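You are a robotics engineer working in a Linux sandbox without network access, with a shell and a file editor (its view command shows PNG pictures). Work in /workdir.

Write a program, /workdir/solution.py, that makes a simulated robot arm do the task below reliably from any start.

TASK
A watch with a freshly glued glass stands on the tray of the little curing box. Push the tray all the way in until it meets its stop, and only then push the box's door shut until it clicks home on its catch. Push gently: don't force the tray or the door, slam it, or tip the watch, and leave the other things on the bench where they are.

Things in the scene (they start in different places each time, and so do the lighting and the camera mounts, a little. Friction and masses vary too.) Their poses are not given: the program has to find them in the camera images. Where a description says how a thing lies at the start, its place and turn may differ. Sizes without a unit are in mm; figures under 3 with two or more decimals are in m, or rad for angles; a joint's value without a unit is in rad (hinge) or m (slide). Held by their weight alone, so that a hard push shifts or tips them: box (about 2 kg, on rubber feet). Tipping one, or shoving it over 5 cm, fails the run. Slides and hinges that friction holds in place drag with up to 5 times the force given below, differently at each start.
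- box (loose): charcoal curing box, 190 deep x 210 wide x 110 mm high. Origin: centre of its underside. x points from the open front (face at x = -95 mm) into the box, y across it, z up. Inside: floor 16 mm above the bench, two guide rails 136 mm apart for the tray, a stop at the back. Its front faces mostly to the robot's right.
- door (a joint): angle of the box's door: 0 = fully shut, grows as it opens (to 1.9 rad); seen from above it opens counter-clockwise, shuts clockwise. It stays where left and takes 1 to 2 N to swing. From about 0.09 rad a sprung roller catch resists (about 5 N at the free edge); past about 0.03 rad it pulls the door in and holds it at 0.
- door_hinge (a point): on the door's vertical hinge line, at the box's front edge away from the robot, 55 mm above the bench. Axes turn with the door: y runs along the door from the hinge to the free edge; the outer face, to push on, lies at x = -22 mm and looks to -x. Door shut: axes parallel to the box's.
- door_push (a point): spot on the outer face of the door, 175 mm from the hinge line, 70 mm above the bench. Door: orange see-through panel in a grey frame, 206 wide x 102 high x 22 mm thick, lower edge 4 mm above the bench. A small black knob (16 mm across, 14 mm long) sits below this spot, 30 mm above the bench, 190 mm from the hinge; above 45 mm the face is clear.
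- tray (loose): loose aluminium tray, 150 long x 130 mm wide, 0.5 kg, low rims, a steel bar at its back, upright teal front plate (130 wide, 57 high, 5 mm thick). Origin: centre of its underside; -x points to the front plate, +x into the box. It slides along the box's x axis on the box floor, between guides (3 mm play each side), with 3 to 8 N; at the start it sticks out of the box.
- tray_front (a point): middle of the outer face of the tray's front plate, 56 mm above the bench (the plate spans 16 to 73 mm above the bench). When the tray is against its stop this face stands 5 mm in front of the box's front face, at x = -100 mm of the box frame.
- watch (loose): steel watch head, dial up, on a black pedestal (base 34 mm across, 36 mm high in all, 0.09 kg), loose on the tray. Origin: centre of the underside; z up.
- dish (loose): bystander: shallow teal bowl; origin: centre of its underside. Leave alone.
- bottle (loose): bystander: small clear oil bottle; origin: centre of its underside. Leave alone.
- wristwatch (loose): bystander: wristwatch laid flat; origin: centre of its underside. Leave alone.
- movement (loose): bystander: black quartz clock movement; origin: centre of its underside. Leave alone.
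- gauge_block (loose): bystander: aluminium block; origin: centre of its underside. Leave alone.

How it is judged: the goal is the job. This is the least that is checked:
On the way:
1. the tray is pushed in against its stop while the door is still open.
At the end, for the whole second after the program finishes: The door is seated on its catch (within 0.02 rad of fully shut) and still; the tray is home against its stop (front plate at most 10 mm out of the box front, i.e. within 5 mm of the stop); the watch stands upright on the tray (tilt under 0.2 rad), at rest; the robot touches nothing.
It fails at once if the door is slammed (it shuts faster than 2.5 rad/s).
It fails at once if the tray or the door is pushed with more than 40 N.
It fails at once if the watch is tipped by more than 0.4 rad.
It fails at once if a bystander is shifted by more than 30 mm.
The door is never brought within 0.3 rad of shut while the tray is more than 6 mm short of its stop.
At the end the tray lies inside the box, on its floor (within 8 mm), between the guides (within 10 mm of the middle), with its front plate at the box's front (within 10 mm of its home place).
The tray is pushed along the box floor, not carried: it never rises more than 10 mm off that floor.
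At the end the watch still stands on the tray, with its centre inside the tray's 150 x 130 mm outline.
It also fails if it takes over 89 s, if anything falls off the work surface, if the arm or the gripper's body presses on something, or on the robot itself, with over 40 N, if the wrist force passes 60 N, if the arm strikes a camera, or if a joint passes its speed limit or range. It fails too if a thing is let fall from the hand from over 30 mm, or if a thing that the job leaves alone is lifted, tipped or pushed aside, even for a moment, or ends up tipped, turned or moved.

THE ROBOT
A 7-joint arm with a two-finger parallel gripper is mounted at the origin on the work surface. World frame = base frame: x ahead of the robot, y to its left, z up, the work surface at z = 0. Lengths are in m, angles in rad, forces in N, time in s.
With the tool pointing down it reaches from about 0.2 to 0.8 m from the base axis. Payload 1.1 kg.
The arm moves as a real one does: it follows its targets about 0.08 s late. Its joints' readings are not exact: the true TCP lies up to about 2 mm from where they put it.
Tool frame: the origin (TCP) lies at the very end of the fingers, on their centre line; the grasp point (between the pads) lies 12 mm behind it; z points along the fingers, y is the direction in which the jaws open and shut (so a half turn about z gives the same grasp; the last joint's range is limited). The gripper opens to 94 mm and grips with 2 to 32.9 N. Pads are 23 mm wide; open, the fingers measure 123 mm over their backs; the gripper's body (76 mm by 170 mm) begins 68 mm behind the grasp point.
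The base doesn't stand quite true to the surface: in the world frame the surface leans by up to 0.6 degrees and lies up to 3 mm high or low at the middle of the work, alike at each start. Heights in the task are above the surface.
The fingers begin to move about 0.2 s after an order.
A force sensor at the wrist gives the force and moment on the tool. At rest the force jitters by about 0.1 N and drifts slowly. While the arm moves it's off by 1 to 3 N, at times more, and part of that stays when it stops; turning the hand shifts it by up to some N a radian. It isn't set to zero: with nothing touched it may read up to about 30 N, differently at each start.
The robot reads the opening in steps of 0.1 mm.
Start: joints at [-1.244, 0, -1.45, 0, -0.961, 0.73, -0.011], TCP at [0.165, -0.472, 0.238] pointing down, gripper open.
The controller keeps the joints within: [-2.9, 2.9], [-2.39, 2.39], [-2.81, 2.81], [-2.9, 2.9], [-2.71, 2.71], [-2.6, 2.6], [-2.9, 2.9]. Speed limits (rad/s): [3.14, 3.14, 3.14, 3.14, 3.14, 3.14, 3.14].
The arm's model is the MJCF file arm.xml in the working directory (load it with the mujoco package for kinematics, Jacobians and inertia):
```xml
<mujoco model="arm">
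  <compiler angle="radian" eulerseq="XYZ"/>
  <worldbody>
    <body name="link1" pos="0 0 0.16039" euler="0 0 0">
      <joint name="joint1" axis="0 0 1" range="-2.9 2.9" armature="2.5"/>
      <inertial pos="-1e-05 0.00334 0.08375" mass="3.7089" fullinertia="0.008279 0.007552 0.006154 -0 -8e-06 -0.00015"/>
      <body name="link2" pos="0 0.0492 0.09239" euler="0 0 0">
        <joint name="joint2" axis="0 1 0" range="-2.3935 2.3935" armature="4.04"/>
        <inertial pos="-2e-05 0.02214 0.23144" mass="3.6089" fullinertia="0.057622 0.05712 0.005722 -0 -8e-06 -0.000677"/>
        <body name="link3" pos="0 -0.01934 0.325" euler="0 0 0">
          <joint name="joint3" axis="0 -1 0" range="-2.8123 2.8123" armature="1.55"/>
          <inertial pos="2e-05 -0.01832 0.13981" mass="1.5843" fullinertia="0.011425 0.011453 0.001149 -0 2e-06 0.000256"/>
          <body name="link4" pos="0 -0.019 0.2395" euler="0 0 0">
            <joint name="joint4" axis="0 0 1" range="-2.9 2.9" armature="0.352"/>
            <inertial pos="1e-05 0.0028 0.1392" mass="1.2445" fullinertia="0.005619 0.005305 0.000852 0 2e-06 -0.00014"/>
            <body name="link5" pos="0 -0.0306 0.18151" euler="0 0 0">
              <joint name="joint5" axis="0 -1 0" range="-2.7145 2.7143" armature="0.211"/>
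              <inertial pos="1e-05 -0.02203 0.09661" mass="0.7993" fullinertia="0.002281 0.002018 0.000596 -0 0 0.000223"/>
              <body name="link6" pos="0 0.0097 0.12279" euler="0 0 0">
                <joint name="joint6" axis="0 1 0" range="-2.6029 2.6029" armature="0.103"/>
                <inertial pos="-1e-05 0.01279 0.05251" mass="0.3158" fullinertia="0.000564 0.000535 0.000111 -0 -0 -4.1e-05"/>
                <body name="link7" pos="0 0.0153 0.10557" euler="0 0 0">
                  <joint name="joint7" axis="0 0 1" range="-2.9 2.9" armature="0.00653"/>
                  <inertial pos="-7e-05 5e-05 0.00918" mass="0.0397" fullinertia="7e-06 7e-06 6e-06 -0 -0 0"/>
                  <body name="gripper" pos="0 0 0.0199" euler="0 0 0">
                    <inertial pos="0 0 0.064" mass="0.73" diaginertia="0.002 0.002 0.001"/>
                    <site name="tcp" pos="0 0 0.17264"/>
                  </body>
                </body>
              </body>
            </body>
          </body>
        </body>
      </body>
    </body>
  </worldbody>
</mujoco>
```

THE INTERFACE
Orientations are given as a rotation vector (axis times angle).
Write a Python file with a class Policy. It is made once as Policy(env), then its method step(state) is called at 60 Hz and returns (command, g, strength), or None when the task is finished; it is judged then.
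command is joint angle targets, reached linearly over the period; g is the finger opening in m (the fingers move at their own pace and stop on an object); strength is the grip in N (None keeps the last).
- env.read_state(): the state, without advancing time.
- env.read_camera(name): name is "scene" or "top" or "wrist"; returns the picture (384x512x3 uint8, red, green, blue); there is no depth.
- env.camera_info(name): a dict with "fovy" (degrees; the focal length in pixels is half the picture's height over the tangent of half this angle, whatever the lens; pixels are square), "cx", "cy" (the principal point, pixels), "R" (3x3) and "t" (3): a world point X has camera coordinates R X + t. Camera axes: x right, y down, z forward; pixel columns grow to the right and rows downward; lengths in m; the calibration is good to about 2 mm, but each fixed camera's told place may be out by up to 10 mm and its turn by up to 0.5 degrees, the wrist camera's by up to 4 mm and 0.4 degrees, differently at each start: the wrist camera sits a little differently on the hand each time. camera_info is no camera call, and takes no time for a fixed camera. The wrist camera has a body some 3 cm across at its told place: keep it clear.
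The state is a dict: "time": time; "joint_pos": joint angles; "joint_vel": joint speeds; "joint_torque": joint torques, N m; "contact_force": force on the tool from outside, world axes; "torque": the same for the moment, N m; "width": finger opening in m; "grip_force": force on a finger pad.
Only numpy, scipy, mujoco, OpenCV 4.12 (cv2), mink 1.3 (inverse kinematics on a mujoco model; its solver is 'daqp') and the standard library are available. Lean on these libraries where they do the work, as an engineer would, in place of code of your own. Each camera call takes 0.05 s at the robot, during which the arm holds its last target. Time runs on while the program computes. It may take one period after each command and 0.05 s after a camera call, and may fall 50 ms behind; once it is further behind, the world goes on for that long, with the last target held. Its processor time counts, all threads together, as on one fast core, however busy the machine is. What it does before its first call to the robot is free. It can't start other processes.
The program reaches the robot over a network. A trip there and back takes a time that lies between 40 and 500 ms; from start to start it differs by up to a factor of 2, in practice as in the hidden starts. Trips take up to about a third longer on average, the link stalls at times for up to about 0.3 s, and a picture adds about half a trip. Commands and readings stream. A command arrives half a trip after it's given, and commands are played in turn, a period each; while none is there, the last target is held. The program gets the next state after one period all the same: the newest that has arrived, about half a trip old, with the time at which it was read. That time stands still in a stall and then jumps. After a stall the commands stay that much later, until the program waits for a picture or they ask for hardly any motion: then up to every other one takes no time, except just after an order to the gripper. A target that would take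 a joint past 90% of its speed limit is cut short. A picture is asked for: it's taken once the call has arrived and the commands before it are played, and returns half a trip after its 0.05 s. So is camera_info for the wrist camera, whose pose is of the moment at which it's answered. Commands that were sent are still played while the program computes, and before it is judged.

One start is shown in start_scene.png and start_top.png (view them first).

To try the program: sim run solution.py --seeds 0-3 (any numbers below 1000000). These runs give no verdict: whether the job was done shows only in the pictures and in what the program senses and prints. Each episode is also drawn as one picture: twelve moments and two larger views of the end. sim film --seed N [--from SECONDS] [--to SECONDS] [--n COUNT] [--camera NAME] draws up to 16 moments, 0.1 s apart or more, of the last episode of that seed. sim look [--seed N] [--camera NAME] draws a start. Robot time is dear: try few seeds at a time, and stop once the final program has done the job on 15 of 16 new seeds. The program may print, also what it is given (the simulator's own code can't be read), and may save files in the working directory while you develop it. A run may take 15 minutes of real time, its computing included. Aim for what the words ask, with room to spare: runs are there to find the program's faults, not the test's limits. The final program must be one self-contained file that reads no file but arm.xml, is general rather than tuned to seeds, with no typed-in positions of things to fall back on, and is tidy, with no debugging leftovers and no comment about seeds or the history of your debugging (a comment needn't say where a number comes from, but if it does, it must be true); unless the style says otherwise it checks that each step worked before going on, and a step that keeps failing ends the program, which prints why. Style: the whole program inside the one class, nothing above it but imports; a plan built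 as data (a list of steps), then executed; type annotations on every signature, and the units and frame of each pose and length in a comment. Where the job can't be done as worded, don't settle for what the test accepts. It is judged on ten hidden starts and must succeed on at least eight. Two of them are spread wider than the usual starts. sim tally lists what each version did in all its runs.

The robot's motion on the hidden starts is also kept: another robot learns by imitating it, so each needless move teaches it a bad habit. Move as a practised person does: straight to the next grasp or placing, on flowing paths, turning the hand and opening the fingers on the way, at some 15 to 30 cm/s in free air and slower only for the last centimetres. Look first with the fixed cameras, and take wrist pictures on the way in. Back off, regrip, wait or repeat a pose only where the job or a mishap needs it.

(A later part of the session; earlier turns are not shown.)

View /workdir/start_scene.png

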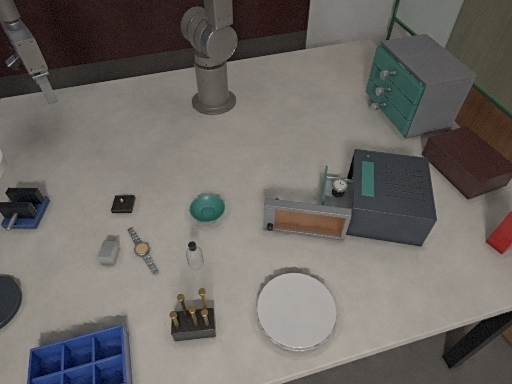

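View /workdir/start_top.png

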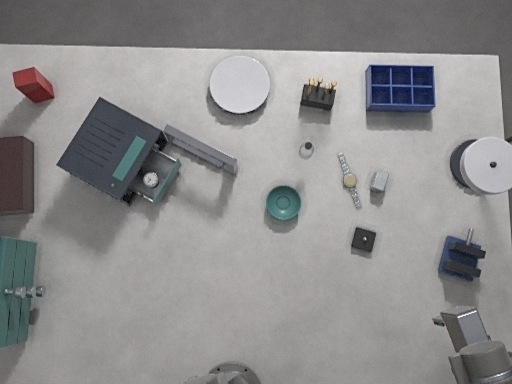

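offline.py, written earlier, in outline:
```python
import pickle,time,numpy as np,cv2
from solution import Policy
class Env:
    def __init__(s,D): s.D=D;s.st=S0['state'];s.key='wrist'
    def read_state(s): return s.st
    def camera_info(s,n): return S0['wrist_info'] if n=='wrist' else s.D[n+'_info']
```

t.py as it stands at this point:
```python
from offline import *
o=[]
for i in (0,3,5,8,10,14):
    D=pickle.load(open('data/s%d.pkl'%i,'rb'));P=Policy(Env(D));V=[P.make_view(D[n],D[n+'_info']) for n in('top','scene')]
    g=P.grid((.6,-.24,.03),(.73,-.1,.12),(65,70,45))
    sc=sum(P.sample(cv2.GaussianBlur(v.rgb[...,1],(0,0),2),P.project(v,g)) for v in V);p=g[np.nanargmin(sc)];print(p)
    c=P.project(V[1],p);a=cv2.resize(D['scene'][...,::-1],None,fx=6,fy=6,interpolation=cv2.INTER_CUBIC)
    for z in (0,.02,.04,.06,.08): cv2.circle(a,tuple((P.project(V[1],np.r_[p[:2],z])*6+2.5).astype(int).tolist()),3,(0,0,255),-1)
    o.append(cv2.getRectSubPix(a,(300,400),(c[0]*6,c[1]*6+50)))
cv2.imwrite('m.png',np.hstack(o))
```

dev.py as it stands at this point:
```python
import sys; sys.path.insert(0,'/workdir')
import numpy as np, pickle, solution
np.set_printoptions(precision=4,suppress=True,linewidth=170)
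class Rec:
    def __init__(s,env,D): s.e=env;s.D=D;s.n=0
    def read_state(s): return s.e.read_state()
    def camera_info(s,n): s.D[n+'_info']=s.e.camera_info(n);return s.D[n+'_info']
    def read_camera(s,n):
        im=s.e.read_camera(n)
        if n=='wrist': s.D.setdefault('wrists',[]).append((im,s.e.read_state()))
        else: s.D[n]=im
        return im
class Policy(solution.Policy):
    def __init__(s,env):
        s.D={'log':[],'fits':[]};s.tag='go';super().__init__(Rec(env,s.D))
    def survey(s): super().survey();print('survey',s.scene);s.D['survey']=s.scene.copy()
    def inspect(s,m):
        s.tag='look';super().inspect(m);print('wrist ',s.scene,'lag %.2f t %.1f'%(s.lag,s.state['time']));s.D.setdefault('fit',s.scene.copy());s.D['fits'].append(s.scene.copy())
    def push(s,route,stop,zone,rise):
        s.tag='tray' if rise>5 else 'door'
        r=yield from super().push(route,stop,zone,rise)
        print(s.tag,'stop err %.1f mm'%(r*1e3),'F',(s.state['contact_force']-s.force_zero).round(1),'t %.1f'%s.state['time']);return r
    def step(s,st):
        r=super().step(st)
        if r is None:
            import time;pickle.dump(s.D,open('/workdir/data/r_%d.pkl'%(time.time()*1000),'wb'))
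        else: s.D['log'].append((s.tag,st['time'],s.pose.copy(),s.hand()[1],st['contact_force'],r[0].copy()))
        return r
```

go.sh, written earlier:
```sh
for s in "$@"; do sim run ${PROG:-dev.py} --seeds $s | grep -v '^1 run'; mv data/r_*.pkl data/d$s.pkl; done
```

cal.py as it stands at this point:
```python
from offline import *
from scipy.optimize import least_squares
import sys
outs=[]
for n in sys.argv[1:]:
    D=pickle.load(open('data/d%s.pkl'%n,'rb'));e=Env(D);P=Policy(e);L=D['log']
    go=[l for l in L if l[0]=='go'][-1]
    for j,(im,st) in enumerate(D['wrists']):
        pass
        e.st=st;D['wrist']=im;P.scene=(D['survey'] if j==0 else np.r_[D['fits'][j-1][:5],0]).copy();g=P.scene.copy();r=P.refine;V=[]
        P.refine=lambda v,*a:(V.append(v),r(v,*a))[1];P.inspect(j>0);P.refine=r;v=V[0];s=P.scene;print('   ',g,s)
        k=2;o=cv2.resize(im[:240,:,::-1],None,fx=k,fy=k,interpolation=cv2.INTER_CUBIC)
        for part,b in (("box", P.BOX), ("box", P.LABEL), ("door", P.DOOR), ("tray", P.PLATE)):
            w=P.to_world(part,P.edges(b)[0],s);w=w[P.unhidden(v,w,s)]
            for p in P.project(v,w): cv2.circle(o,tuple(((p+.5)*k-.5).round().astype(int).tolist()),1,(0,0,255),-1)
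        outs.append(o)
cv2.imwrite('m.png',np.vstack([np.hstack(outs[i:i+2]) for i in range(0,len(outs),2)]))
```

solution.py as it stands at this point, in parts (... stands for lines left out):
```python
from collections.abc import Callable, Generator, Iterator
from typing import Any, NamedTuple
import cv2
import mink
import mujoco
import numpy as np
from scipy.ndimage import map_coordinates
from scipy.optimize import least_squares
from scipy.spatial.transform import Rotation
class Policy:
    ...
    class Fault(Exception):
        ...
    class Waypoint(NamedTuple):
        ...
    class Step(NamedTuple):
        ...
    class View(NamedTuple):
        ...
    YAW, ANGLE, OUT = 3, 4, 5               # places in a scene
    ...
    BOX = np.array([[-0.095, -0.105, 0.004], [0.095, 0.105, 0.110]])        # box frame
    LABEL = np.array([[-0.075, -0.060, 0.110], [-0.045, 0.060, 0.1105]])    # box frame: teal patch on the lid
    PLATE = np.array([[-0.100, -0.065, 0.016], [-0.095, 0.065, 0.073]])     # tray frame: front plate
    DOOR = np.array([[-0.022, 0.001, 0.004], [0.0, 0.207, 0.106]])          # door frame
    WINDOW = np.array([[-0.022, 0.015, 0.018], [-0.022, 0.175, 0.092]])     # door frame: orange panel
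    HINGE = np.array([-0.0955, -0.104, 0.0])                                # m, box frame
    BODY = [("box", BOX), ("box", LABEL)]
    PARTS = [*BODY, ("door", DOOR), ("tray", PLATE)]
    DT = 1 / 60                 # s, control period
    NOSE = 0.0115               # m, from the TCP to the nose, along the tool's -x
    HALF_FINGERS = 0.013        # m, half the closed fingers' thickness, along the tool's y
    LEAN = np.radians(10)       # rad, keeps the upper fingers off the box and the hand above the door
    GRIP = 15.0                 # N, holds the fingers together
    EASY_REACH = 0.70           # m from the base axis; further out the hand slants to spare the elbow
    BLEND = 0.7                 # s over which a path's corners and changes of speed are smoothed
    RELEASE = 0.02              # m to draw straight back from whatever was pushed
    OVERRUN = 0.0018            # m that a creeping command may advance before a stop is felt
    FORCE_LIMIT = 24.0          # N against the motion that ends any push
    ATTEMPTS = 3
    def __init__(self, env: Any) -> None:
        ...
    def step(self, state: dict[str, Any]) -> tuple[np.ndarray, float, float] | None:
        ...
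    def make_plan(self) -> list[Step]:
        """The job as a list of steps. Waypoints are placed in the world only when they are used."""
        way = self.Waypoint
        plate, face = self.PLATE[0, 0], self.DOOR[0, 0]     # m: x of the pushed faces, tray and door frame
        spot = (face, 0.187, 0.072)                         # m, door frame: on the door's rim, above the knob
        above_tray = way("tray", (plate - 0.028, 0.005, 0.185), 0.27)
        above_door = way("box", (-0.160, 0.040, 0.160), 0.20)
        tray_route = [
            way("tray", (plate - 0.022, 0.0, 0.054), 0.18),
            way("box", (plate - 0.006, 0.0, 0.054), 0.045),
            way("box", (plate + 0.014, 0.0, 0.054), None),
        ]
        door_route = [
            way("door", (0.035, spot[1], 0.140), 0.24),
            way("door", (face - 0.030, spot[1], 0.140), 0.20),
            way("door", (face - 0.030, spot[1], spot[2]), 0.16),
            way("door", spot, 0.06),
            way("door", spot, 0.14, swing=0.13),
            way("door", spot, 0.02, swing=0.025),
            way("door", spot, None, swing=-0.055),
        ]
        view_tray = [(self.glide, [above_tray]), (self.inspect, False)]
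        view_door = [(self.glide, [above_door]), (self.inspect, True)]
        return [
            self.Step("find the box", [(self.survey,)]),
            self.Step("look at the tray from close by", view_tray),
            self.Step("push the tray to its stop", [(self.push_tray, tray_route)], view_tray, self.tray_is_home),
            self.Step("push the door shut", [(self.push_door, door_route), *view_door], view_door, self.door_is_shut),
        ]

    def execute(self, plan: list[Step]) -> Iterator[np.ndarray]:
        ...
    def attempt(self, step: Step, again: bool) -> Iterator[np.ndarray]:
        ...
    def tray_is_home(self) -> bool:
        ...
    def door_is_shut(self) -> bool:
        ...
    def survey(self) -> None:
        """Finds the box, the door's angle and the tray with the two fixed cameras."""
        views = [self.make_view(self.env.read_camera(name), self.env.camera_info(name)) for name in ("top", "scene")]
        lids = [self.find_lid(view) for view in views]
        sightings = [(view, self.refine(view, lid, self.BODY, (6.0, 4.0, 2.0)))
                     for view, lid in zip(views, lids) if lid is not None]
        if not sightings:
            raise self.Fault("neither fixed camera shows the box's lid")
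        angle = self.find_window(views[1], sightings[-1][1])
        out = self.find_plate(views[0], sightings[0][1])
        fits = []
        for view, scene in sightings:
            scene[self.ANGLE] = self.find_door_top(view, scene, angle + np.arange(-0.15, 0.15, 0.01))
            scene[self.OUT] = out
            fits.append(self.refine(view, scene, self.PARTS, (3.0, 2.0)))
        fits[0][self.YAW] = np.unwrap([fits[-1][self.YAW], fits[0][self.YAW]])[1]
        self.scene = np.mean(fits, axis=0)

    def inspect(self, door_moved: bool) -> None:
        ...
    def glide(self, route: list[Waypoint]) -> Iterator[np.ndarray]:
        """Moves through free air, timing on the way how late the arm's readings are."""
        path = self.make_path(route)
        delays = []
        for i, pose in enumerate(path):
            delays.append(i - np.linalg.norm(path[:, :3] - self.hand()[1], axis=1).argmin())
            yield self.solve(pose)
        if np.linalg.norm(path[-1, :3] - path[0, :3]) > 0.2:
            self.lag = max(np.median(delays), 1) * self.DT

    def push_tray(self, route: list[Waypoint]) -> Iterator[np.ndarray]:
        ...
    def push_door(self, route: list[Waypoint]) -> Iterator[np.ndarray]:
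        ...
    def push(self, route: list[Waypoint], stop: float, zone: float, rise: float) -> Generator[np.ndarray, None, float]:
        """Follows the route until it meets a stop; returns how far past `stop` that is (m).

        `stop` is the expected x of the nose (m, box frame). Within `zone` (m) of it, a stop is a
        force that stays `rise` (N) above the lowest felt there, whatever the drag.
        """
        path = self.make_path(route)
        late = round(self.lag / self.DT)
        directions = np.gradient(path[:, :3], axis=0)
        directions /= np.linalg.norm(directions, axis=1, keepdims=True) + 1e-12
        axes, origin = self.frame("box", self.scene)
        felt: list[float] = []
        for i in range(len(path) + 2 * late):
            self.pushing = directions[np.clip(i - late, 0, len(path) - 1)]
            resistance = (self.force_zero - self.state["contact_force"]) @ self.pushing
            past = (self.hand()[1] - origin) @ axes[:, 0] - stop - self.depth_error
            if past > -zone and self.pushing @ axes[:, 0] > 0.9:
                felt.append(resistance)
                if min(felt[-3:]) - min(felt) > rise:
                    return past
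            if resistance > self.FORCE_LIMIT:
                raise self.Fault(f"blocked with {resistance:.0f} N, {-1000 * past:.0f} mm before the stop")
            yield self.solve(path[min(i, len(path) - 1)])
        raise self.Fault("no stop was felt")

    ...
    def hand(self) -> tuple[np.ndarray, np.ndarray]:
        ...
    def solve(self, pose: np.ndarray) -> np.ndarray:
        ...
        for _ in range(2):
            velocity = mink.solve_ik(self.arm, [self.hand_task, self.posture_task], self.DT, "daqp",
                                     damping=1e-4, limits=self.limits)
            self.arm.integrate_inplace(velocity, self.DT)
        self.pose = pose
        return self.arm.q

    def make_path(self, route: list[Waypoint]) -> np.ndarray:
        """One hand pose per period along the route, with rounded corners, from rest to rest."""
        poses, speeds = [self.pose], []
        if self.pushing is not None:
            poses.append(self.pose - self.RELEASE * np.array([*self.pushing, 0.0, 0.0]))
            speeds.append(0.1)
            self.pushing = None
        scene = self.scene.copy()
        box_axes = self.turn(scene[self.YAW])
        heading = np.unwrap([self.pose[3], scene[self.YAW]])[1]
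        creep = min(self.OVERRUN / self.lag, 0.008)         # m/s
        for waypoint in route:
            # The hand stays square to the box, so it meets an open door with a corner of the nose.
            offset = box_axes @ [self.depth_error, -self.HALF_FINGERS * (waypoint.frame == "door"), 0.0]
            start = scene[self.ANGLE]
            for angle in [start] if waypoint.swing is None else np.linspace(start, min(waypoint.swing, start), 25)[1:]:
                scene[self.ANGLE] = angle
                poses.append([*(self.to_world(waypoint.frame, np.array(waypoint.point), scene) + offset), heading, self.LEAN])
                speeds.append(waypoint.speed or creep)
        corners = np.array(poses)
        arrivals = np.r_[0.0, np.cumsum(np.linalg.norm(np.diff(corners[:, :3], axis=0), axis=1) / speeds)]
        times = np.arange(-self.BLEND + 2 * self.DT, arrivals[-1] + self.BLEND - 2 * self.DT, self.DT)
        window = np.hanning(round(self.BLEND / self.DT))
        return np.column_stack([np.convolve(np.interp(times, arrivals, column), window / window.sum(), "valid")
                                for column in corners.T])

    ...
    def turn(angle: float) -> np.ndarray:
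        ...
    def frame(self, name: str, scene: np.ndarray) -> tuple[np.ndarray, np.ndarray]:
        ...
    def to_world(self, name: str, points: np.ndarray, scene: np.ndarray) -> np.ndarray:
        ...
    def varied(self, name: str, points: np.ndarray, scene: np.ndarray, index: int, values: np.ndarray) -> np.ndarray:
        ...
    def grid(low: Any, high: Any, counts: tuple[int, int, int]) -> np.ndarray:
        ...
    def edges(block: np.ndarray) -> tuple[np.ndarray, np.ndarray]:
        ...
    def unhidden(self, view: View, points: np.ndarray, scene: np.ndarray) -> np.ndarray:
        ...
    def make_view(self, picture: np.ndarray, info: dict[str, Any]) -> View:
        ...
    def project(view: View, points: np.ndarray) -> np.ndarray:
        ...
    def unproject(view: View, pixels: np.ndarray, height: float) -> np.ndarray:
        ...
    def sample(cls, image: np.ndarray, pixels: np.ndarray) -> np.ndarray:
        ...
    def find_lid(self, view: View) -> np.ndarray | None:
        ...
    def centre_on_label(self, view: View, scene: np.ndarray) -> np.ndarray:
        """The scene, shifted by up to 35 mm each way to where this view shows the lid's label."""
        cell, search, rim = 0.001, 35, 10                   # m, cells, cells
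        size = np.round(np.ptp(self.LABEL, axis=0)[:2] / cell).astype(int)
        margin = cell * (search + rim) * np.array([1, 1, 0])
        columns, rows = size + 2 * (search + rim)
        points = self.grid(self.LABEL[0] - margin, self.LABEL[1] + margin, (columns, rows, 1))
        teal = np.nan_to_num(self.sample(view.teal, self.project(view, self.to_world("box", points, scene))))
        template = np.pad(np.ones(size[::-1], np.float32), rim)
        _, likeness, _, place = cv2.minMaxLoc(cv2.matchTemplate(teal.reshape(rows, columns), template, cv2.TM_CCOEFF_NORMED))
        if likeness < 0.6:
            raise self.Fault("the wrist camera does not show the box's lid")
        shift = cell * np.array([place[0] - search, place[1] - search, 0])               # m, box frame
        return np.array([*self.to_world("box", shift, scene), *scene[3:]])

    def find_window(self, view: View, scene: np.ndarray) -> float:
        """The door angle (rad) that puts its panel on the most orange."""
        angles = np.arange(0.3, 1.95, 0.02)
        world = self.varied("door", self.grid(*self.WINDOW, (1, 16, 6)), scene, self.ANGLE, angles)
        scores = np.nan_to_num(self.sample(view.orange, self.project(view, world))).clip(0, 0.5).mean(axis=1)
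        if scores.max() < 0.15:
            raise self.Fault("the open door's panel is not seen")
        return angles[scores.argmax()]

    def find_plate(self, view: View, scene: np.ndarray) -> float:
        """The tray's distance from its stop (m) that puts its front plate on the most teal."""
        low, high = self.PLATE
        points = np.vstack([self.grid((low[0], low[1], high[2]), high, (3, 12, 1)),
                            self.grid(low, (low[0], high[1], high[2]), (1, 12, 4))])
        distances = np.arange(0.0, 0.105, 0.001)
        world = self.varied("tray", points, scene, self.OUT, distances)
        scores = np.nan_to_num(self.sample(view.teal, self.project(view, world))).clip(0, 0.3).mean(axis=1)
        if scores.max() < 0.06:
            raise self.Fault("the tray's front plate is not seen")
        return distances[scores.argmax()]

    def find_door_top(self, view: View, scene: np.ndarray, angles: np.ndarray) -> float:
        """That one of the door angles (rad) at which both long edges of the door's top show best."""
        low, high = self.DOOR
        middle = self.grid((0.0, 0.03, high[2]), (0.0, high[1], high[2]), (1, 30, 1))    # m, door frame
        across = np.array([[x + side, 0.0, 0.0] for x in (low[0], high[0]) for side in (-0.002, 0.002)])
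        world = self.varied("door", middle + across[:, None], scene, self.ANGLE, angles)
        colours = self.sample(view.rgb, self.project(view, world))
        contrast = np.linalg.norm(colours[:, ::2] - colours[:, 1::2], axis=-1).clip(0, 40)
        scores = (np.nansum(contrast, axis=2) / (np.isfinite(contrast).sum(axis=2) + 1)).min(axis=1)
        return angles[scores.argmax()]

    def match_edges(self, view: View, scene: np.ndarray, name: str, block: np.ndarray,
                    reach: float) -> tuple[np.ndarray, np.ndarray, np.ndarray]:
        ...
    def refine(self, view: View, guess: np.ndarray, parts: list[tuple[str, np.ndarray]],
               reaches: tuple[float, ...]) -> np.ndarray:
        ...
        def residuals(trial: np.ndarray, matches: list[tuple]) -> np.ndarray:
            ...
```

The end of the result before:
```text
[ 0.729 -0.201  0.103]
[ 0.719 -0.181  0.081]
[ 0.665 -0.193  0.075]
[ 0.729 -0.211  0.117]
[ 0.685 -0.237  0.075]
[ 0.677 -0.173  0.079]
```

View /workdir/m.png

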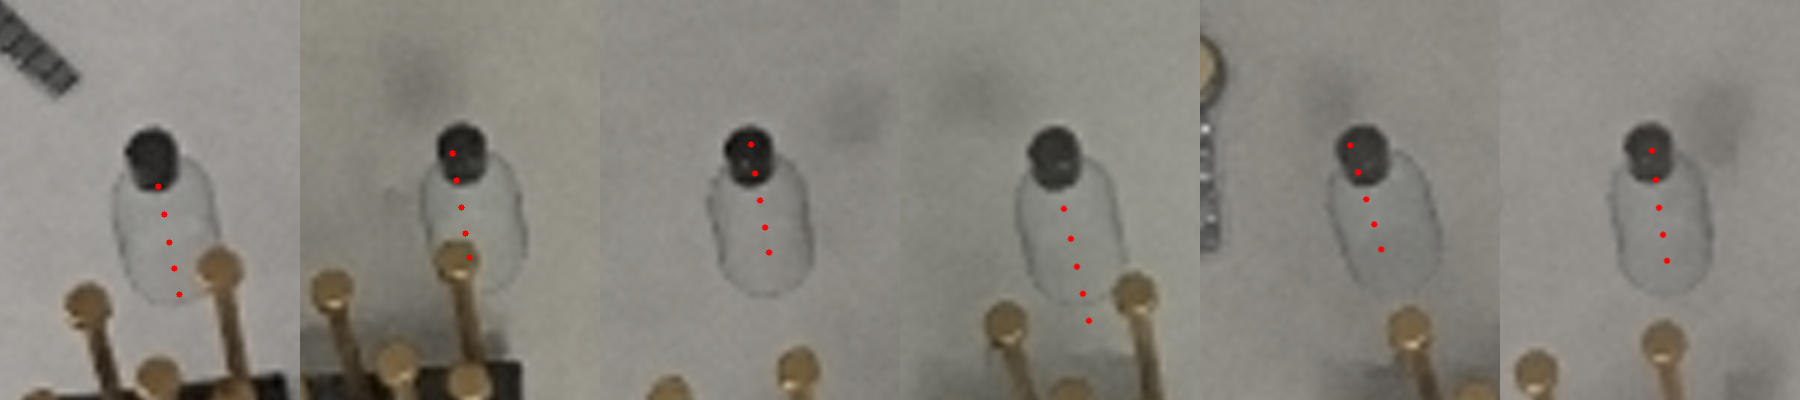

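```bash
cd /workdir; python - <<'E'
s=open('solution.py').read()
def rep(a,b):
    global s
    assert s.count(a)==1,a
    s=s.replace(a,b)
rep("""        spot = (face, 0.187, 0.072)                         # m, door frame: on the door's rim, above the knob
""","""        # m, door frame: high and short of the free edge, to keep the fingers off things beside the door.
        spot = (face, 0.165, 0.088)
""")
rep('way("door", (0.035, spot[1], 0.140), 0.24)','way("door", (0.055, 0.150, 0.140), 0.24)')
rep("swing=0.025","swing=0.02");rep("swing=-0.055","swing=-0.06");rep("plate - 0.006","plate - 0.005")
rep("""        self.scene = np.mean(fits, axis=0)
""","""        self.scene = np.mean(fits, axis=0)
        self.scene[self.ANGLE] = fits[0][self.ANGLE]        # best seen from above
""")
open('solution.py','w').write(s)
E
cat > t.py <<'E'
from offline import *
from scipy.spatial.transform import Rotation
D=pickle.load(open('data/s3.pkl','rb'))
def dist(s,part,b,X):
    R,o=s.frame(part,s.scene);p=(X-o)@R;return np.linalg.norm(np.maximum(0,np.maximum(b[0]-p,p-b[1])),axis=-1).min()*1e3
for box in [(.52,.3,1.2),(.66,.38,1.55)]:
 for th,e in [(1.05,.02),(1.1,.07),(1.2,.065),(1.25,.09),(1.6,.065),(1.85,.02)]:
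    s=Policy(Env(D));s.scene=np.array([box[0],box[1],0,box[2],th,e]);pl=s.make_plan()
    fing=s.edges(np.array([[-.0115,-.0145,-.08],[.0115,.0145,0]]))[0];body=s.edges(np.array([[-.038,-.085,-.15],[.038,.085,-.08]]))[0]
    body=np.vstack([body,s.grid((-.038,-.085,-.08),(.038,.085,-.08),(8,17,1))]);out=[]
    for k,r in enumerate((pl[1].actions[0][1],pl[2].actions[0][1],pl[3].actions[0][1][:3])):
      m=np.full(4,999.)
      path=s.make_path(r)
      for p in path:
        if k==1 and (p[:3]-s.frame('box',s.scene)[1])@s.turn(box[2])[:,0]>-.1: break
        s.state={'joint_pos':s.solve(p)};R,n=s.hand();t=n+.0115*R[:,0];F=fing@R.T+t;B=body@R.T+t
        m=np.minimum(m,[dist(s,'door',s.DOOR,F),dist(s,'door',s.DOOR,B),dist(s,'box',s.BOX,F),dist(s,'box',s.BOX,B)])
      if k==1: s.pushing=s.turn(box[2])[:,0]
      if k: out.append(m.round())
    print(box,th,e,*out)
E
python t.py
```

```text
(0.52, 0.3, 1.2) 1.05 0.02 [40. 18.  5. 26.] [26. 18.  5. 26.]
(0.52, 0.3, 1.2) 1.1 0.07 [23. 18.  5. 26.] [27. 18.  5. 26.]
(0.52, 0.3, 1.2) 1.2 0.065 [40. 18.  5. 26.] [27. 18.  5. 26.]
(0.52, 0.3, 1.2) 1.25 0.09 [39. 18.  5. 26.] [28. 18.  5. 26.]
(0.52, 0.3, 1.2) 1.6 0.065 [90. 28.  5. 26.] [27. 28.  5. 26.]
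(0.52, 0.3, 1.2) 1.85 0.02 [90. 35.  5. 26.] [21. 35.  5. 26.]
(0.66, 0.38, 1.55) 1.05 0.02 [40. 18.  5. 26.] [26. 18.  5. 26.]
(0.66, 0.38, 1.55) 1.1 0.07 [23. 18.  5. 26.] [27. 18.  5. 26.]
(0.66, 0.38, 1.55) 1.2 0.065 [40. 18.  5. 26.] [27. 18.  5. 26.]
(0.66, 0.38, 1.55) 1.25 0.09 [39. 18.  5. 26.] [28. 18.  5. 26.]
(0.66, 0.38, 1.55) 1.6 0.065 [90. 29.  5. 26.] [24. 29.  5. 26.]
(0.66, 0.38, 1.55) 1.85 0.02 [90. 35.  5. 26.] [13. 35.  5. 26.]
```

```bash
cd /workdir; python - <<'E'
s=open('solution.py').read()
def rep(a,b):
    global s
    assert s.count(a)==1,a
    s=s.replace(a,b)
rep("""        path = self.make_path(route)
        delays""","""        path = self.make_path(route, rise_first=True)
        delays""")
rep('''    def make_path(self, route: list[Waypoint]) -> np.ndarray:
        """One hand pose per period along the route, with rounded corners, from rest to rest."""
''','''    def make_path(self, route: list[Waypoint], rise_first: bool = False) -> np.ndarray:
        """One hand pose per period along the route, with rounded corners, from rest to rest.

        After a push the path begins by drawing back and, if asked, by rising above the door.
        """
''')
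rep("""            speeds.append(0.1)
""","""            speeds.append(0.1)
            if rise_first:
                poses.append([*poses[-1][:2], self.CLEAR_HEIGHT, *poses[-1][3:]])
                speeds.append(0.18)
""")
rep("""    OVERRUN =""","""    CLEAR_HEIGHT = 0.135        # m, world: height of the nose that clears the door and the box
    OVERRUN =""")
rep("(-0.160, 0.040, 0.160)","(-0.160, 0.025, 0.165)")
open('solution.py','w').write(s)
E
cat > inj.py <<'E'
import sys; sys.path.insert(0,'/workdir')
import dev
class Policy(dev.Policy):
    n=0
    def push(s,route,stop,zone,rise):
        s.n+=1;g=super().push(route,stop,zone,rise)
        if s.n in(2,4): return (yield from g)
        R,o=s.frame('box',s.scene)
        for q in g:
            p=(s.hand()[1]-o)@R
            if (s.n==1 and p[0]>-.118 and p[2]<.07) or (s.n==3 and p[0]>-.25 and p[1]>-.05 and p[2]<.1 and s.pushing[2]**2<.01 and s.pushing@R[:,0]>0): raise s.Fault('injected')
            yield q
E
PROG=inj.py bash go.sh 8
```

```text
seed 8: ran (20.11 s, 0.28 s of it while the program computed)
  peaks (forces smoothed over 0.04 s; joint_speed as a share of its limit): {'wrist_N': 9.47, 'joint_speed': 0.21}
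  printed:
    survey [0.5204 0.3299 0.0005 1.3589 1.5633 0.0519]
    wrist  [0.5153 0.3341 0.006  1.3672 1.5484 0.0525] lag 0.52 t 4.8
    push the tray to its stop, attempt 1: injected
    wrist  [0.514  0.3332 0.0048 1.366  1.5502 0.001 ] lag 0.52 t 9.4
    door stop err 4.2 mm F [-0.2 -4.6  1.5] t 16.9
    wrist  [ 0.5138  0.3332  0.0055  1.3634 -0.0064  0.001 ] lag 0.52 t 18.7
    Done: the tray is home and the door is shut.
seed 8 drawn, picture: /workdir/pics/film_23_8.png
```

```bash
cd /workdir; python cal.py 8 8 >/dev/null; python - <<'E'
import pickle,cv2,numpy as np
from offline import *
D=pickle.load(open('data/d8.pkl','rb'));s=D['fit'];P=Policy(Env(D));R=P.turn(s[3])
L=D['log'];print([max(((l[k][:3]-s[:3])@R)[0] for l in L if l[1]<9.3) for k in (2,3)])
for l in L[::6]:
    if 6.5<l[1]<8.6: print(l[1],((l[2][:3]-s[:3])@R*1e3).round(1),((l[3]-s[:3])@R*1e3).round(1),((l[4]-L[200][4])@R).round(1))
cv2.imwrite('m.png',cv2.resize(D['wrists'][1][0][60:200,130:450,::-1],None,fx=5,fy=5,interpolation=cv2.INTER_CUBIC))
E
```

View /workdir/m.png

```text
[np.float64(-0.1060778020291701), np.float64(-0.10563234900835014)]
6.5083 [-147.8   -0.    54. ] [-163.4    2.8   51.2] [-0.4 -0.4 -0.1]
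6.6083 [-143.3    0.    54. ] [-159.     3.5   50.6] [ 0.1 -0.2 -0.1]
6.7167 [-138.8   -0.    54. ] [-153.     1.6   52.3] [-0.2 -0.6 -0.1]
6.8083 [-134.3    0.    54. ] [-148.5    0.8   53.1] [-1.7  0.1 -1.2]
6.8917 [-129.8    0.    54. ] [-144.6    0.9   53.3] [-1.1  0.1 -0.6]
7.0 [-125.3    0.    54. ] [-139.4    0.8   53.6] [-0.7 -0.1 -0.9]
7.1083 [-120.8    0.    54. ] [-134.6    0.5   53.9] [-0.9 -0.2 -0.9]
7.2167 [-116.3   -0.    54. ] [-130.2    0.3   53.9] [-1.1  0.8 -1.3]
7.3083 [-112.1    0.    54. ] [-126.1    0.2   53.9] [-0.7 -0.3 -1.4]
7.4083 [-108.5    0.    54. ] [-121.7    0.1   54. ] [-1.5  0.7 -1.4]
7.5083 [-106.1    0.    54. ] [-117.3    0.1   54. ] [-0.9 -0.2 -0.4]
7.5917 [-106.2    0.    54. ] [-113.6    0.    54. ] [-1.  -0.2 -0.5]
7.7167 [-107.1    0.    54. ] [-108.8    0.    54. ] [-0.6  0.3 -0.8]
7.7917 [-109.9    0.    54.2] [-106.7    0.    54.1] [-0.6 -0.1 -0.6]
7.8833 [-114.7    0.    55.8] [-105.6    0.    54.1] [-0.9 -0.2 -0.7]
7.9917 [-120.    0.   61.] [-105.6    0.    54.1] [-0.8 -0.2 -0.6]
8.1167 [-124.     0.    71.3] [-105.8   -0.1   54.1] [ 0.3  0.8 -0.4]
8.1917 [-125.8    0.    86.2] [-108.1   -1.3   55.3] [-0.3  0.1 -0.1]
8.2917 [-127.5    0.1  103.6] [-114.9   -1.    59.1] [-0.3 -0.3 -0.3]
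8.4083 [-132.2    0.6  121.9] [-122.4    0.7   68.9] [-0.  -0.5 -0.7]
8.5167 [-141.9    1.5  140.5] [-126.7    4.    81.9] [-0.3  1.  -1.1]
8.5833 [-155.2    2.7  157.9] [-127.2    2.9   93.6] [ 0.5  0.  -0. ]
```

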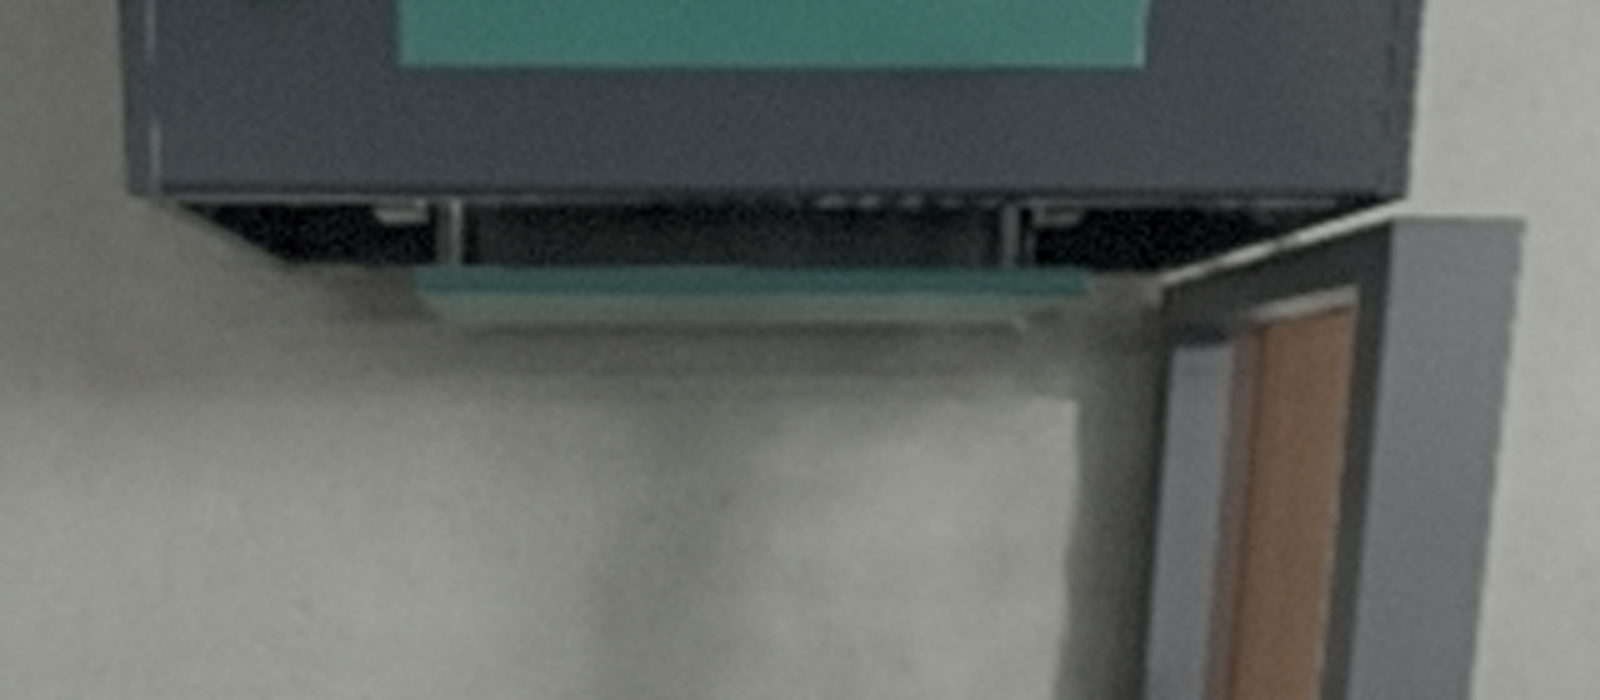

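```bash
cd /workdir; python - <<'E'
s=open('solution.py').read()
i=s.index("    def find_plate(");j=s.index("    def find_door_top(")
s=s[:i]+'''    def find_plate(self, view: View, scene: np.ndarray) -> float:
        """The tray's distance from its stop (m) at which the plate's top is teal and the strip behind it is not."""
        low, high = self.PLATE
        top = self.grid((low[0], low[1], high[2]), high, (3, 12, 1))                     # m, tray frame
        distances = np.arange(-0.002, 0.105, 0.001)
        world = self.varied("tray", np.array([top, top + [0.007, 0.0, 0.0]]), scene, self.OUT, distances)
        teal = np.nan_to_num(self.sample(view.teal, self.project(view, world))).mean(axis=2)
        scores = teal[:, 0] - teal[:, 1]
        if scores.max() < 0.04:
            raise self.Fault("the tray's front plate is not seen")
        return distances[scores.argmax()]

'''+s[j:]
open('solution.py','w').write(s)
E
cat > t.py <<'E'
from offline import *
src=open('solution.py').read().replace("        if scores.max() < 0.04:","        b=scores.argmax();self.dbg=(distances[b],scores.max(),np.where(abs(distances-distances[b])>.012,scores,-1).max())\n        if scores.max() < 0.0:").replace("        if scores.max() < 0.15:","        self.dbw=scores.max()\n        if scores.max() < 0.15:").replace("        if likeness <","        self.dbl=likeness\n        if likeness <")
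ns={};exec(src,ns);Pol=ns['Policy']
B=pickle.load(open('data/s3.pkl','rb'));R=[]
for i in range(100,160):
    D=dict(B)
    for n in('top','scene'): D[n]=cv2.imread('looks/%d_%s.png'%(i,n))[...,::-1].copy()
    P=Pol(Env(D));P.survey();R.append([P.dbg[0]-P.scene[5],*P.dbg[1:],P.dbg[1]-P.dbg[2],P.dbw])
print(np.min(R,0),np.median(R,0),np.max(R,0))
for n in (1,3,7,15,8):
    D=pickle.load(open('data/d%s.pkl'%n,'rb'));e=Env(D);P=Pol(e);P.survey();print(n,P.scene)
    for im,st in D['wrists'][:-1]:
        e.st=st;D['wrist']=im;P.inspect(False);print('  ',P.scene,np.array(P.dbg),P.dbl)
E
python t.py
```

```text
[-0.0048  0.0561 -0.0003  0.0535  0.3031] [-0.0013  0.0795  0.0048  0.0739  0.426 ] [0.0023 0.113  0.0123 0.1062 0.4744]
1 [0.5305 0.3322 0.0069 1.4711 1.3126 0.0477]
   [0.5326 0.327  0.0048 1.4696 1.3291 0.0505] [0.049  0.177  0.0028] 0.958484411239624
3 [0.44   0.3498 0.0024 1.2324 1.2395 0.0497]
   [0.4401 0.3559 0.0058 1.2374 1.2374 0.0502] [0.05   0.2468 0.0073] 0.9471861720085144
7 [0.6067 0.2778 0.0028 0.9996 1.3307 0.0302]
   [0.6081 0.2775 0.005  0.9978 1.3335 0.0303] [0.03   0.2455 0.0076] 0.9481300711631775
15 [0.5476 0.3437 0.0062 0.8798 1.4291 0.0623]
   [0.5455 0.3458 0.0066 0.8768 1.4346 0.0631] [0.063  0.2146 0.0026] 0.9477355480194092
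8 [0.5204 0.3299 0.0005 1.3588 1.5634 0.0519]
   [0.5152 0.3341 0.006  1.3683 1.547  0.0526] [0.052  0.2063 0.0091] 0.9369734525680542
   [0.514  0.3332 0.0047 1.3659 1.5505 0.0069] [0.006  0.1956 0.0009] 0.950771689414978
```

```bash
cd /workdir; sed -i 's/scores.max() < 0.04/scores.max() < 0.03/' solution.py; PROG=inj.py bash go.sh 8; sim film --seed 8 --from 12 --to 30 --n 16
```

```text
seed 8: ran (28.01 s, 0.24 s of it while the program computed)
  peaks (forces smoothed over 0.04 s; joint_speed as a share of its limit): {'wrist_N': 11.59, 'joint_speed': 0.21}
  printed:
    survey [0.5204 0.3299 0.0005 1.3588 1.5634 0.0519]
    wrist  [0.5152 0.3341 0.0061 1.3694 1.5447 0.0527] lag 0.52 t 4.8
    push the tray to its stop, attempt 1: injected
    wrist  [0.5142 0.3333 0.0051 1.3668 1.5463 0.0072] lag 0.52 t 9.4
    tray stop err 2.4 mm F [-1.7 -5.5  4.3] t 13.9
    push the door shut, attempt 1: injected
    wrist  [ 0.5142  0.3334  0.0052  1.3605  0.6242 -0.0004] lag 0.52 t 19.5
    door stop err 1.4 mm F [ 0.7 -5.6  0.9] t 24.7
    wrist  [ 0.5141  0.3333  0.0055  1.3638 -0.0048 -0.0004] lag 0.52 t 26.5
    Done: the tray is home and the door is shut.
seed 8 drawn, picture: /workdir/pics/film_24_8.png
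picture: /workdir/pics/part_2_8.png
```

View /workdir/pics/part_2_8.png

```bash
cd /workdir; cat solution.py | sed -n 1,300p; awk 'length>120{print FILENAME": "FNR": "length}' solution.py
```

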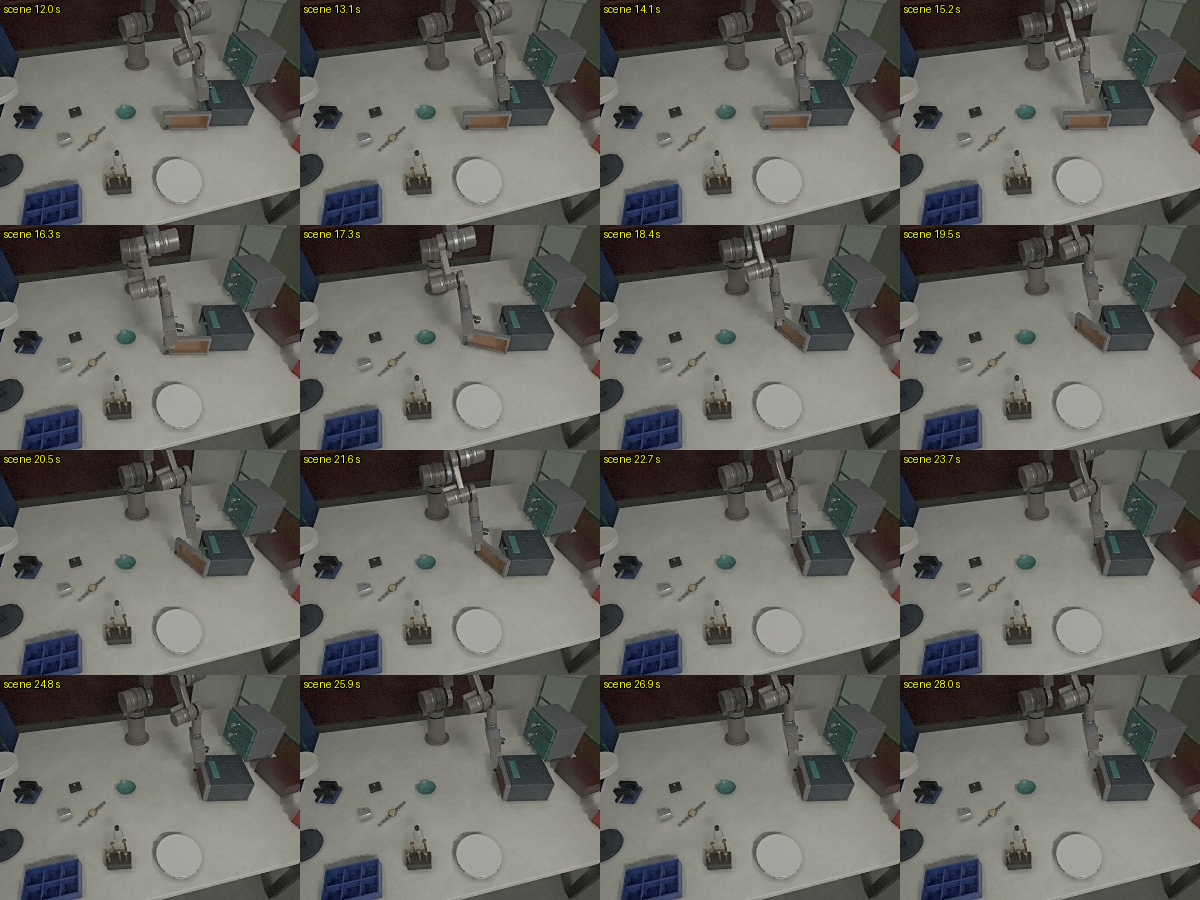

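```text
from collections.abc import Callable, Generator, Iterator
from typing import Any, NamedTuple

import cv2
import mink
import mujoco
import numpy as np
from scipy.ndimage import map_coordinates
from scipy.optimize import least_squares
from scipy.spatial.transform import Rotation


class Policy:
    """Pushes the curing box's tray to its stop, then its door shut, with the closed fingers.

    Units: m, rad, s, N; picture coordinates in pixels. Frames (z up, z = 0 on the bench):
      world  the robot's base frame;
      box    origin under the box's centre, x into the box;
      tray   the box frame drawn out with the tray (the two agree when the tray is home);
      door   origin on the hinge line, y toward the free edge, x as the box's when shut.
    A `scene` is [box x, y, z, yaw (world), door angle, distance of the tray from its stop].
    A hand `pose` is [nose x, y, z, heading, lean] in the world. The nose is the middle of the
    fingertips' leading edge; the lean puts it ahead of the rest of the fingers.
    """

    class Fault(Exception):
        """A step did not have the result it should have."""

    class Waypoint(NamedTuple):
        frame: str                          # "box", "tray" or "door"
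        point: tuple[float, float, float]   # m, in that frame
        speed: float | None                 # m/s on the way there; None: creep
        swing: float | None = None          # rad: get there by swinging the door to this angle

    class Step(NamedTuple):
        name: str
        actions: list[tuple]                # (method, *arguments), run in turn
        recovery: list[tuple] = []          # the same, to look again after a fault
        achieved: Callable[[], bool] | None = None      # whether the scene shows the step's result

    class View(NamedTuple):
        rotation: np.ndarray                # world axes to camera axes
        eye: np.ndarray                     # m, world
        focal: float                        # pixels
        centre: np.ndarray                  # pixels
        rgb: np.ndarray                     # white-balanced picture
        teal: np.ndarray                    # colourfulness, 0 for grey
        orange: np.ndarray

    YAW, ANGLE, OUT = 3, 4, 5               # places in a scene

    # Blocks as [lowest corner, highest corner], m. LABEL, WINDOW and HINGE are measured in pictures.
    BOX = np.array([[-0.095, -0.105, 0.004], [0.095, 0.105, 0.110]])        # box frame
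    LABEL = np.array([[-0.075, -0.060, 0.110], [-0.045, 0.060, 0.1105]])    # box frame: teal patch on the lid
    PLATE = np.array([[-0.100, -0.065, 0.016], [-0.095, 0.065, 0.073]])     # tray frame: front plate
    DOOR = np.array([[-0.022, 0.001, 0.004], [0.0, 0.207, 0.106]])          # door frame
    WINDOW = np.array([[-0.022, 0.015, 0.018], [-0.022, 0.175, 0.092]])     # door frame: orange panel
    HINGE = np.array([-0.0955, -0.104, 0.0])                                # m, box frame
    BODY = [("box", BOX), ("box", LABEL)]
    PARTS = [*BODY, ("door", DOOR), ("tray", PLATE)]

    DT = 1 / 60                 # s, control period
    NOSE = 0.0115               # m, from the TCP to the nose, along the tool's -x
    HALF_FINGERS = 0.013        # m, half the closed fingers' thickness, along the tool's y
    LEAN = np.radians(10)       # rad, keeps the upper fingers off the box and the hand above the door
    GRIP = 15.0                 # N, holds the fingers together
    EASY_REACH = 0.70           # m from the base axis; further out the hand slants to spare the elbow
    BLEND = 0.7                 # s over which a path's corners and changes of speed are smoothed
    RELEASE = 0.02              # m to draw straight back from whatever was pushed
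    CLEAR_HEIGHT = 0.135        # m, world: height of the nose that clears the door and the box
    OVERRUN = 0.0018            # m that a creeping command may advance before a stop is felt
    FORCE_LIMIT = 24.0          # N against the motion that ends any push
    ATTEMPTS = 3

    def __init__(self, env: Any) -> None:
        self.env = env
        self.model = mujoco.MjModel.from_xml_path("arm.xml")
        self.measured = mujoco.MjData(self.model)
        self.arm = mink.Configuration(self.model)
        self.hand_task = mink.FrameTask("tcp", "site", position_cost=1.0, orientation_cost=0.3)
        self.posture_task = mink.PostureTask(self.model, cost=0.002 * np.array([0, 1, 1, 1, 1, 1, 0]))
        top_speeds = {self.model.joint(i).name: 1.0 for i in range(self.model.njnt)}     # rad/s per IK pass
        self.limits = [mink.ConfigurationLimit(self.model), mink.VelocityLimit(self.model, top_speeds)]

        self.state = env.read_state()
        self.arm.update(self.state["joint_pos"])
        self.posture_task.set_target(self.state["joint_pos"])
        axes, nose = self.hand()
        self.pose = np.array([*nose, np.arctan2(-axes[1, 0], -axes[0, 0]), 0.0])         # last commanded
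        info = env.camera_info("wrist")
        # The wrist camera's place (m, from the nose) and turn, both in tool axes.
        self.wrist_eye = (-np.transpose(info["R"]) @ info["t"] - nose) @ axes
        self.wrist_rotation = info["R"] @ axes
        self.wrist_info = info

        self.scene = np.zeros(6)
        self.depth_error = 0.0                          # m along box x: tray stop as felt less as seen
        self.force_zero = self.state["contact_force"]   # N, world: reading with nothing touched
        self.lag = 0.6                                  # s from a command to its reading; measured in glides
        self.pushing: np.ndarray | None = None          # world direction of a push not yet drawn back from
        self.commands = self.execute(self.make_plan())

    def step(self, state: dict[str, Any]) -> tuple[np.ndarray, float, float] | None:
        self.state = state
        joints = next(self.commands, None)
        return None if joints is None else (joints, 0.0, self.GRIP)

    # ------------------------------------------------------------------ plan

    def make_plan(self) -> list[Step]:
        """The job as a list of steps. Waypoints are placed in the world only when they are used."""
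        way = self.Waypoint
        plate, face = self.PLATE[0, 0], self.DOOR[0, 0]     # m: x of the pushed faces, tray and door frame
        # m, door frame: high and short of the free edge, to keep the fingers off things beside the door.
        spot = (face, 0.165, 0.088)
        above_tray = way("tray", (plate - 0.028, 0.005, 0.185), 0.27)
        above_door = way("box", (-0.160, 0.025, 0.165), 0.20)
        tray_route = [
            way("tray", (plate - 0.022, 0.0, 0.054), 0.18),
            way("box", (plate - 0.005, 0.0, 0.054), 0.045),
            way("box", (plate + 0.014, 0.0, 0.054), None),
        ]
        door_route = [
            way("door", (0.055, 0.150, 0.140), 0.24),
            way("door", (face - 0.030, spot[1], 0.140), 0.20),
            way("door", (face - 0.030, spot[1], spot[2]), 0.16),
            way("door", spot, 0.06),
            way("door", spot, 0.14, swing=0.13),
            way("door", spot, 0.02, swing=0.02),
            way("door", spot, None, swing=-0.06),
        ]
        view_tray = [(self.glide, [above_tray]), (self.inspect, False)]
        view_door = [(self.glide, [above_door]), (self.inspect, True)]
        return [
            self.Step("find the box", [(self.survey,)]),
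            self.Step("look at the tray from close by", view_tray),
            self.Step("push the tray to its stop", [(self.push_tray, tray_route)], view_tray, self.tray_is_home),
            self.Step("push the door shut", [(self.push_door, door_route), *view_door], view_door, self.door_is_shut),
        ]

    def execute(self, plan: list[Step]) -> Iterator[np.ndarray]:
        """Runs the plan, giving joint targets (rad); gives up on a step that keeps failing."""
        for step in plan:
            for attempt in range(self.ATTEMPTS):
                try:
                    yield from self.attempt(step, again=attempt > 0)
                    break
                except self.Fault as fault:
                    print(f"{step.name}, attempt {attempt + 1}: {fault}")
            else:
                print(f"Giving up: could not {step.name}.")
                if self.pushing is not None:
                    yield from self.glide([])
                return
        print("Done: the tray is home and the door is shut.")

    def attempt(self, step: Step, again: bool) -> Iterator[np.ndarray]:
        """Tries a step once. After a fault it first looks whether anything is left to do."""
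        for actions in ([step.recovery] if again and step.recovery else []) + [step.actions]:
            for action, *arguments in actions:
                yield from action(*arguments) or ()
            if step.achieved is None or step.achieved():
                return
        raise self.Fault(f"the door is seen {self.scene[self.ANGLE]:.3f} rad open, "
                         f"the tray {1000 * self.scene[self.OUT]:.0f} mm out")

    def tray_is_home(self) -> bool:
        return self.scene[self.OUT] < 0.002

    def door_is_shut(self) -> bool:
        return self.scene[self.ANGLE] < 0.015

    # --------------------------------------------------------------- actions

    def survey(self) -> None:
        """Finds the box, the door's angle and the tray with the two fixed cameras."""
        views = [self.make_view(self.env.read_camera(name), self.env.camera_info(name)) for name in ("top", "scene")]
        lids = [self.find_lid(view) for view in views]
        sightings = [(view, self.refine(view, lid, self.BODY, (6.0, 4.0, 2.0)))
                     for view, lid in zip(views, lids) if lid is not None]
        if not sightings:
            raise self.Fault("neither fixed camera shows the box's lid")
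        angle = self.find_window(views[1], sightings[-1][1])
        out = self.find_plate(views[0], sightings[0][1])
        fits = []
        for view, scene in sightings:
            scene[self.ANGLE] = self.find_door_top(view, scene, angle + np.arange(-0.15, 0.15, 0.01))
            scene[self.OUT] = out
            fits.append(self.refine(view, scene, self.PARTS, (3.0, 2.0)))
        fits[0][self.YAW] = np.unwrap([fits[-1][self.YAW], fits[0][self.YAW]])[1]
        self.scene = np.mean(fits, axis=0)
        self.scene[self.ANGLE] = fits[0][self.ANGLE]        # best seen from above

    def inspect(self, door_moved: bool) -> None:
        """Corrects the scene from one wrist picture, and zeroes the force while the hand is at rest."""
        picture = self.env.read_camera("wrist")
        self.state = self.env.read_state()
        self.force_zero = self.state["contact_force"]
        axes, nose = self.hand()
        rotation = self.wrist_rotation @ axes.T
        view = self.make_view(picture, {**self.wrist_info, "R": rotation, "t": -rotation @ (nose + axes @ self.wrist_eye)})
        rows = int(self.project(view, nose)[1]) - 8         # the hand fills the picture below its nose
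        view = view._replace(rgb=view.rgb[:rows], teal=view.teal[:rows])
        scene = self.refine(view, self.centre_on_label(view, self.scene), [("box", self.LABEL)], (8.0, 4.0))
        if door_moved:
            scene[self.ANGLE] = self.find_door_top(view, scene, np.arange(0.0, 1.95, 0.01))
        else:
            scene[self.ANGLE] = self.find_door_top(view, scene, scene[self.ANGLE] + np.arange(-0.15, 0.15, 0.005))
            scene[self.OUT] = self.find_plate(view, scene)
        self.scene = self.refine(view, scene, self.PARTS, (3.0, 2.0))

    def glide(self, route: list[Waypoint]) -> Iterator[np.ndarray]:
        """Moves through free air, timing on the way how late the arm's readings are."""
        path = self.make_path(route, rise_first=True)
        delays = []
        for i, pose in enumerate(path):
            delays.append(i - np.linalg.norm(path[:, :3] - self.hand()[1], axis=1).argmin())
            yield self.solve(pose)
        if np.linalg.norm(path[-1, :3] - path[0, :3]) > 0.2:
            self.lag = max(np.median(delays), 1) * self.DT

    def push_tray(self, route: list[Waypoint]) -> Iterator[np.ndarray]:
        """Pushes until the tray's stop is felt, and checks that this is where the stop should be."""
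        error = yield from self.push(route, self.PLATE[0, 0], zone=0.010, rise=6.0)
        if error < -0.006:
            raise self.Fault(f"the tray stuck {-1000 * error:.0f} mm short of its stop")
        self.depth_error = error
        self.scene[self.OUT] = 0.0

    def push_door(self, route: list[Waypoint]) -> Iterator[np.ndarray]:
        """Swings the door over its catch until it is felt to be seated."""
        yield from self.push(route, self.HINGE[0] + self.DOOR[0, 0], zone=0.006, rise=4.0)

    def push(self, route: list[Waypoint], stop: float, zone: float, rise: float) -> Generator[np.ndarray, None, float]:
        """Follows the route until it meets a stop; returns how far past `stop` that is (m).

        `stop` is the expected x of the nose (m, box frame). Within `zone` (m) of it, a stop is a
        force that stays `rise` (N) above the lowest felt there, whatever the drag.
        """
        path = self.make_path(route)
        late = round(self.lag / self.DT)
        directions = np.gradient(path[:, :3], axis=0)
        directions /= np.linalg.norm(directions, axis=1, keepdims=True) + 1e-12
        axes, origin = self.frame("box", self.scene)
        felt: list[float] = []
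        for i in range(len(path) + 2 * late):
            self.pushing = directions[np.clip(i - late, 0, len(path) - 1)]
            resistance = (self.force_zero - self.state["contact_force"]) @ self.pushing
            past = (self.hand()[1] - origin) @ axes[:, 0] - stop - self.depth_error
            if past > -zone and self.pushing @ axes[:, 0] > 0.9:
                felt.append(resistance)
                if min(felt[-3:]) - min(felt) > rise:
                    return past
            if resistance > self.FORCE_LIMIT:
                raise self.Fault(f"blocked with {resistance:.0f} N, {-1000 * past:.0f} mm before the stop")
            yield self.solve(path[min(i, len(path) - 1)])
        raise self.Fault("no stop was felt")

    # ---------------------------------------------------------------- motion

    def hand(self) -> tuple[np.ndarray, np.ndarray]:
        """The tool's axes and the nose's place (m, world) by the latest joint readings."""
        self.measured.qpos[:] = self.state["joint_pos"]
        mujoco.mj_kinematics(self.model, self.measured)
        tcp = self.measured.site("tcp")
        axes = tcp.xmat.reshape(3, 3).copy()
        return axes, tcp.xpos - self.NOSE * axes[:, 0]

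    def solve(self, pose: np.ndarray) -> np.ndarray:
        """Joint targets (rad) for the next hand pose. The wrist camera is on the leading side."""
        radius = np.hypot(pose[0], pose[1])
        slant = 10.0 * max(radius - self.EASY_REACH, 0.0) ** 2          # rad, fingertips outward
        axes = (Rotation.from_rotvec(slant / radius * np.array([pose[1], -pose[0], 0.0]))
                * Rotation.from_euler("ZY", [pose[3], np.pi - pose[4]])).as_matrix()
        tcp = pose[:3] + self.NOSE * axes[:, 0]
        self.hand_task.set_target(mink.SE3.from_rotation_and_translation(mink.SO3.from_matrix(axes), tcp))
        for _ in range(2):
            velocity = mink.solve_ik(self.arm, [self.hand_task, self.posture_task], self.DT, "daqp",
                                     damping=1e-4, limits=self.limits)
            self.arm.integrate_inplace(velocity, self.DT)
        self.pose = pose
        return self.arm.q

    def make_path(self, route: list[Waypoint], rise_first: bool = False) -> np.ndarray:
        """One hand pose per period along the route, with rounded corners, from rest to rest.

        After a push the path begins by drawing back and, if asked, by rising above the door.
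        """
        poses, speeds = [self.pose], []
        if self.pushing is not None:
            poses.append(self.pose - self.RELEASE * np.array([*self.pushing, 0.0, 0.0]))
            speeds.append(0.1)
            if rise_first:
                poses.append([*poses[-1][:2], self.CLEAR_HEIGHT, *poses[-1][3:]])
                speeds.append(0.18)
            self.pushing = None
        scene = self.scene.copy()
        box_axes = self.turn(scene[self.YAW])
        heading = np.unwrap([self.pose[3], scene[self.YAW]])[1]
        creep = min(self.OVERRUN / self.lag, 0.008)         # m/s
solution.py: 201: 123
solution.py: 307: 126
solution.py: 436: 125
```

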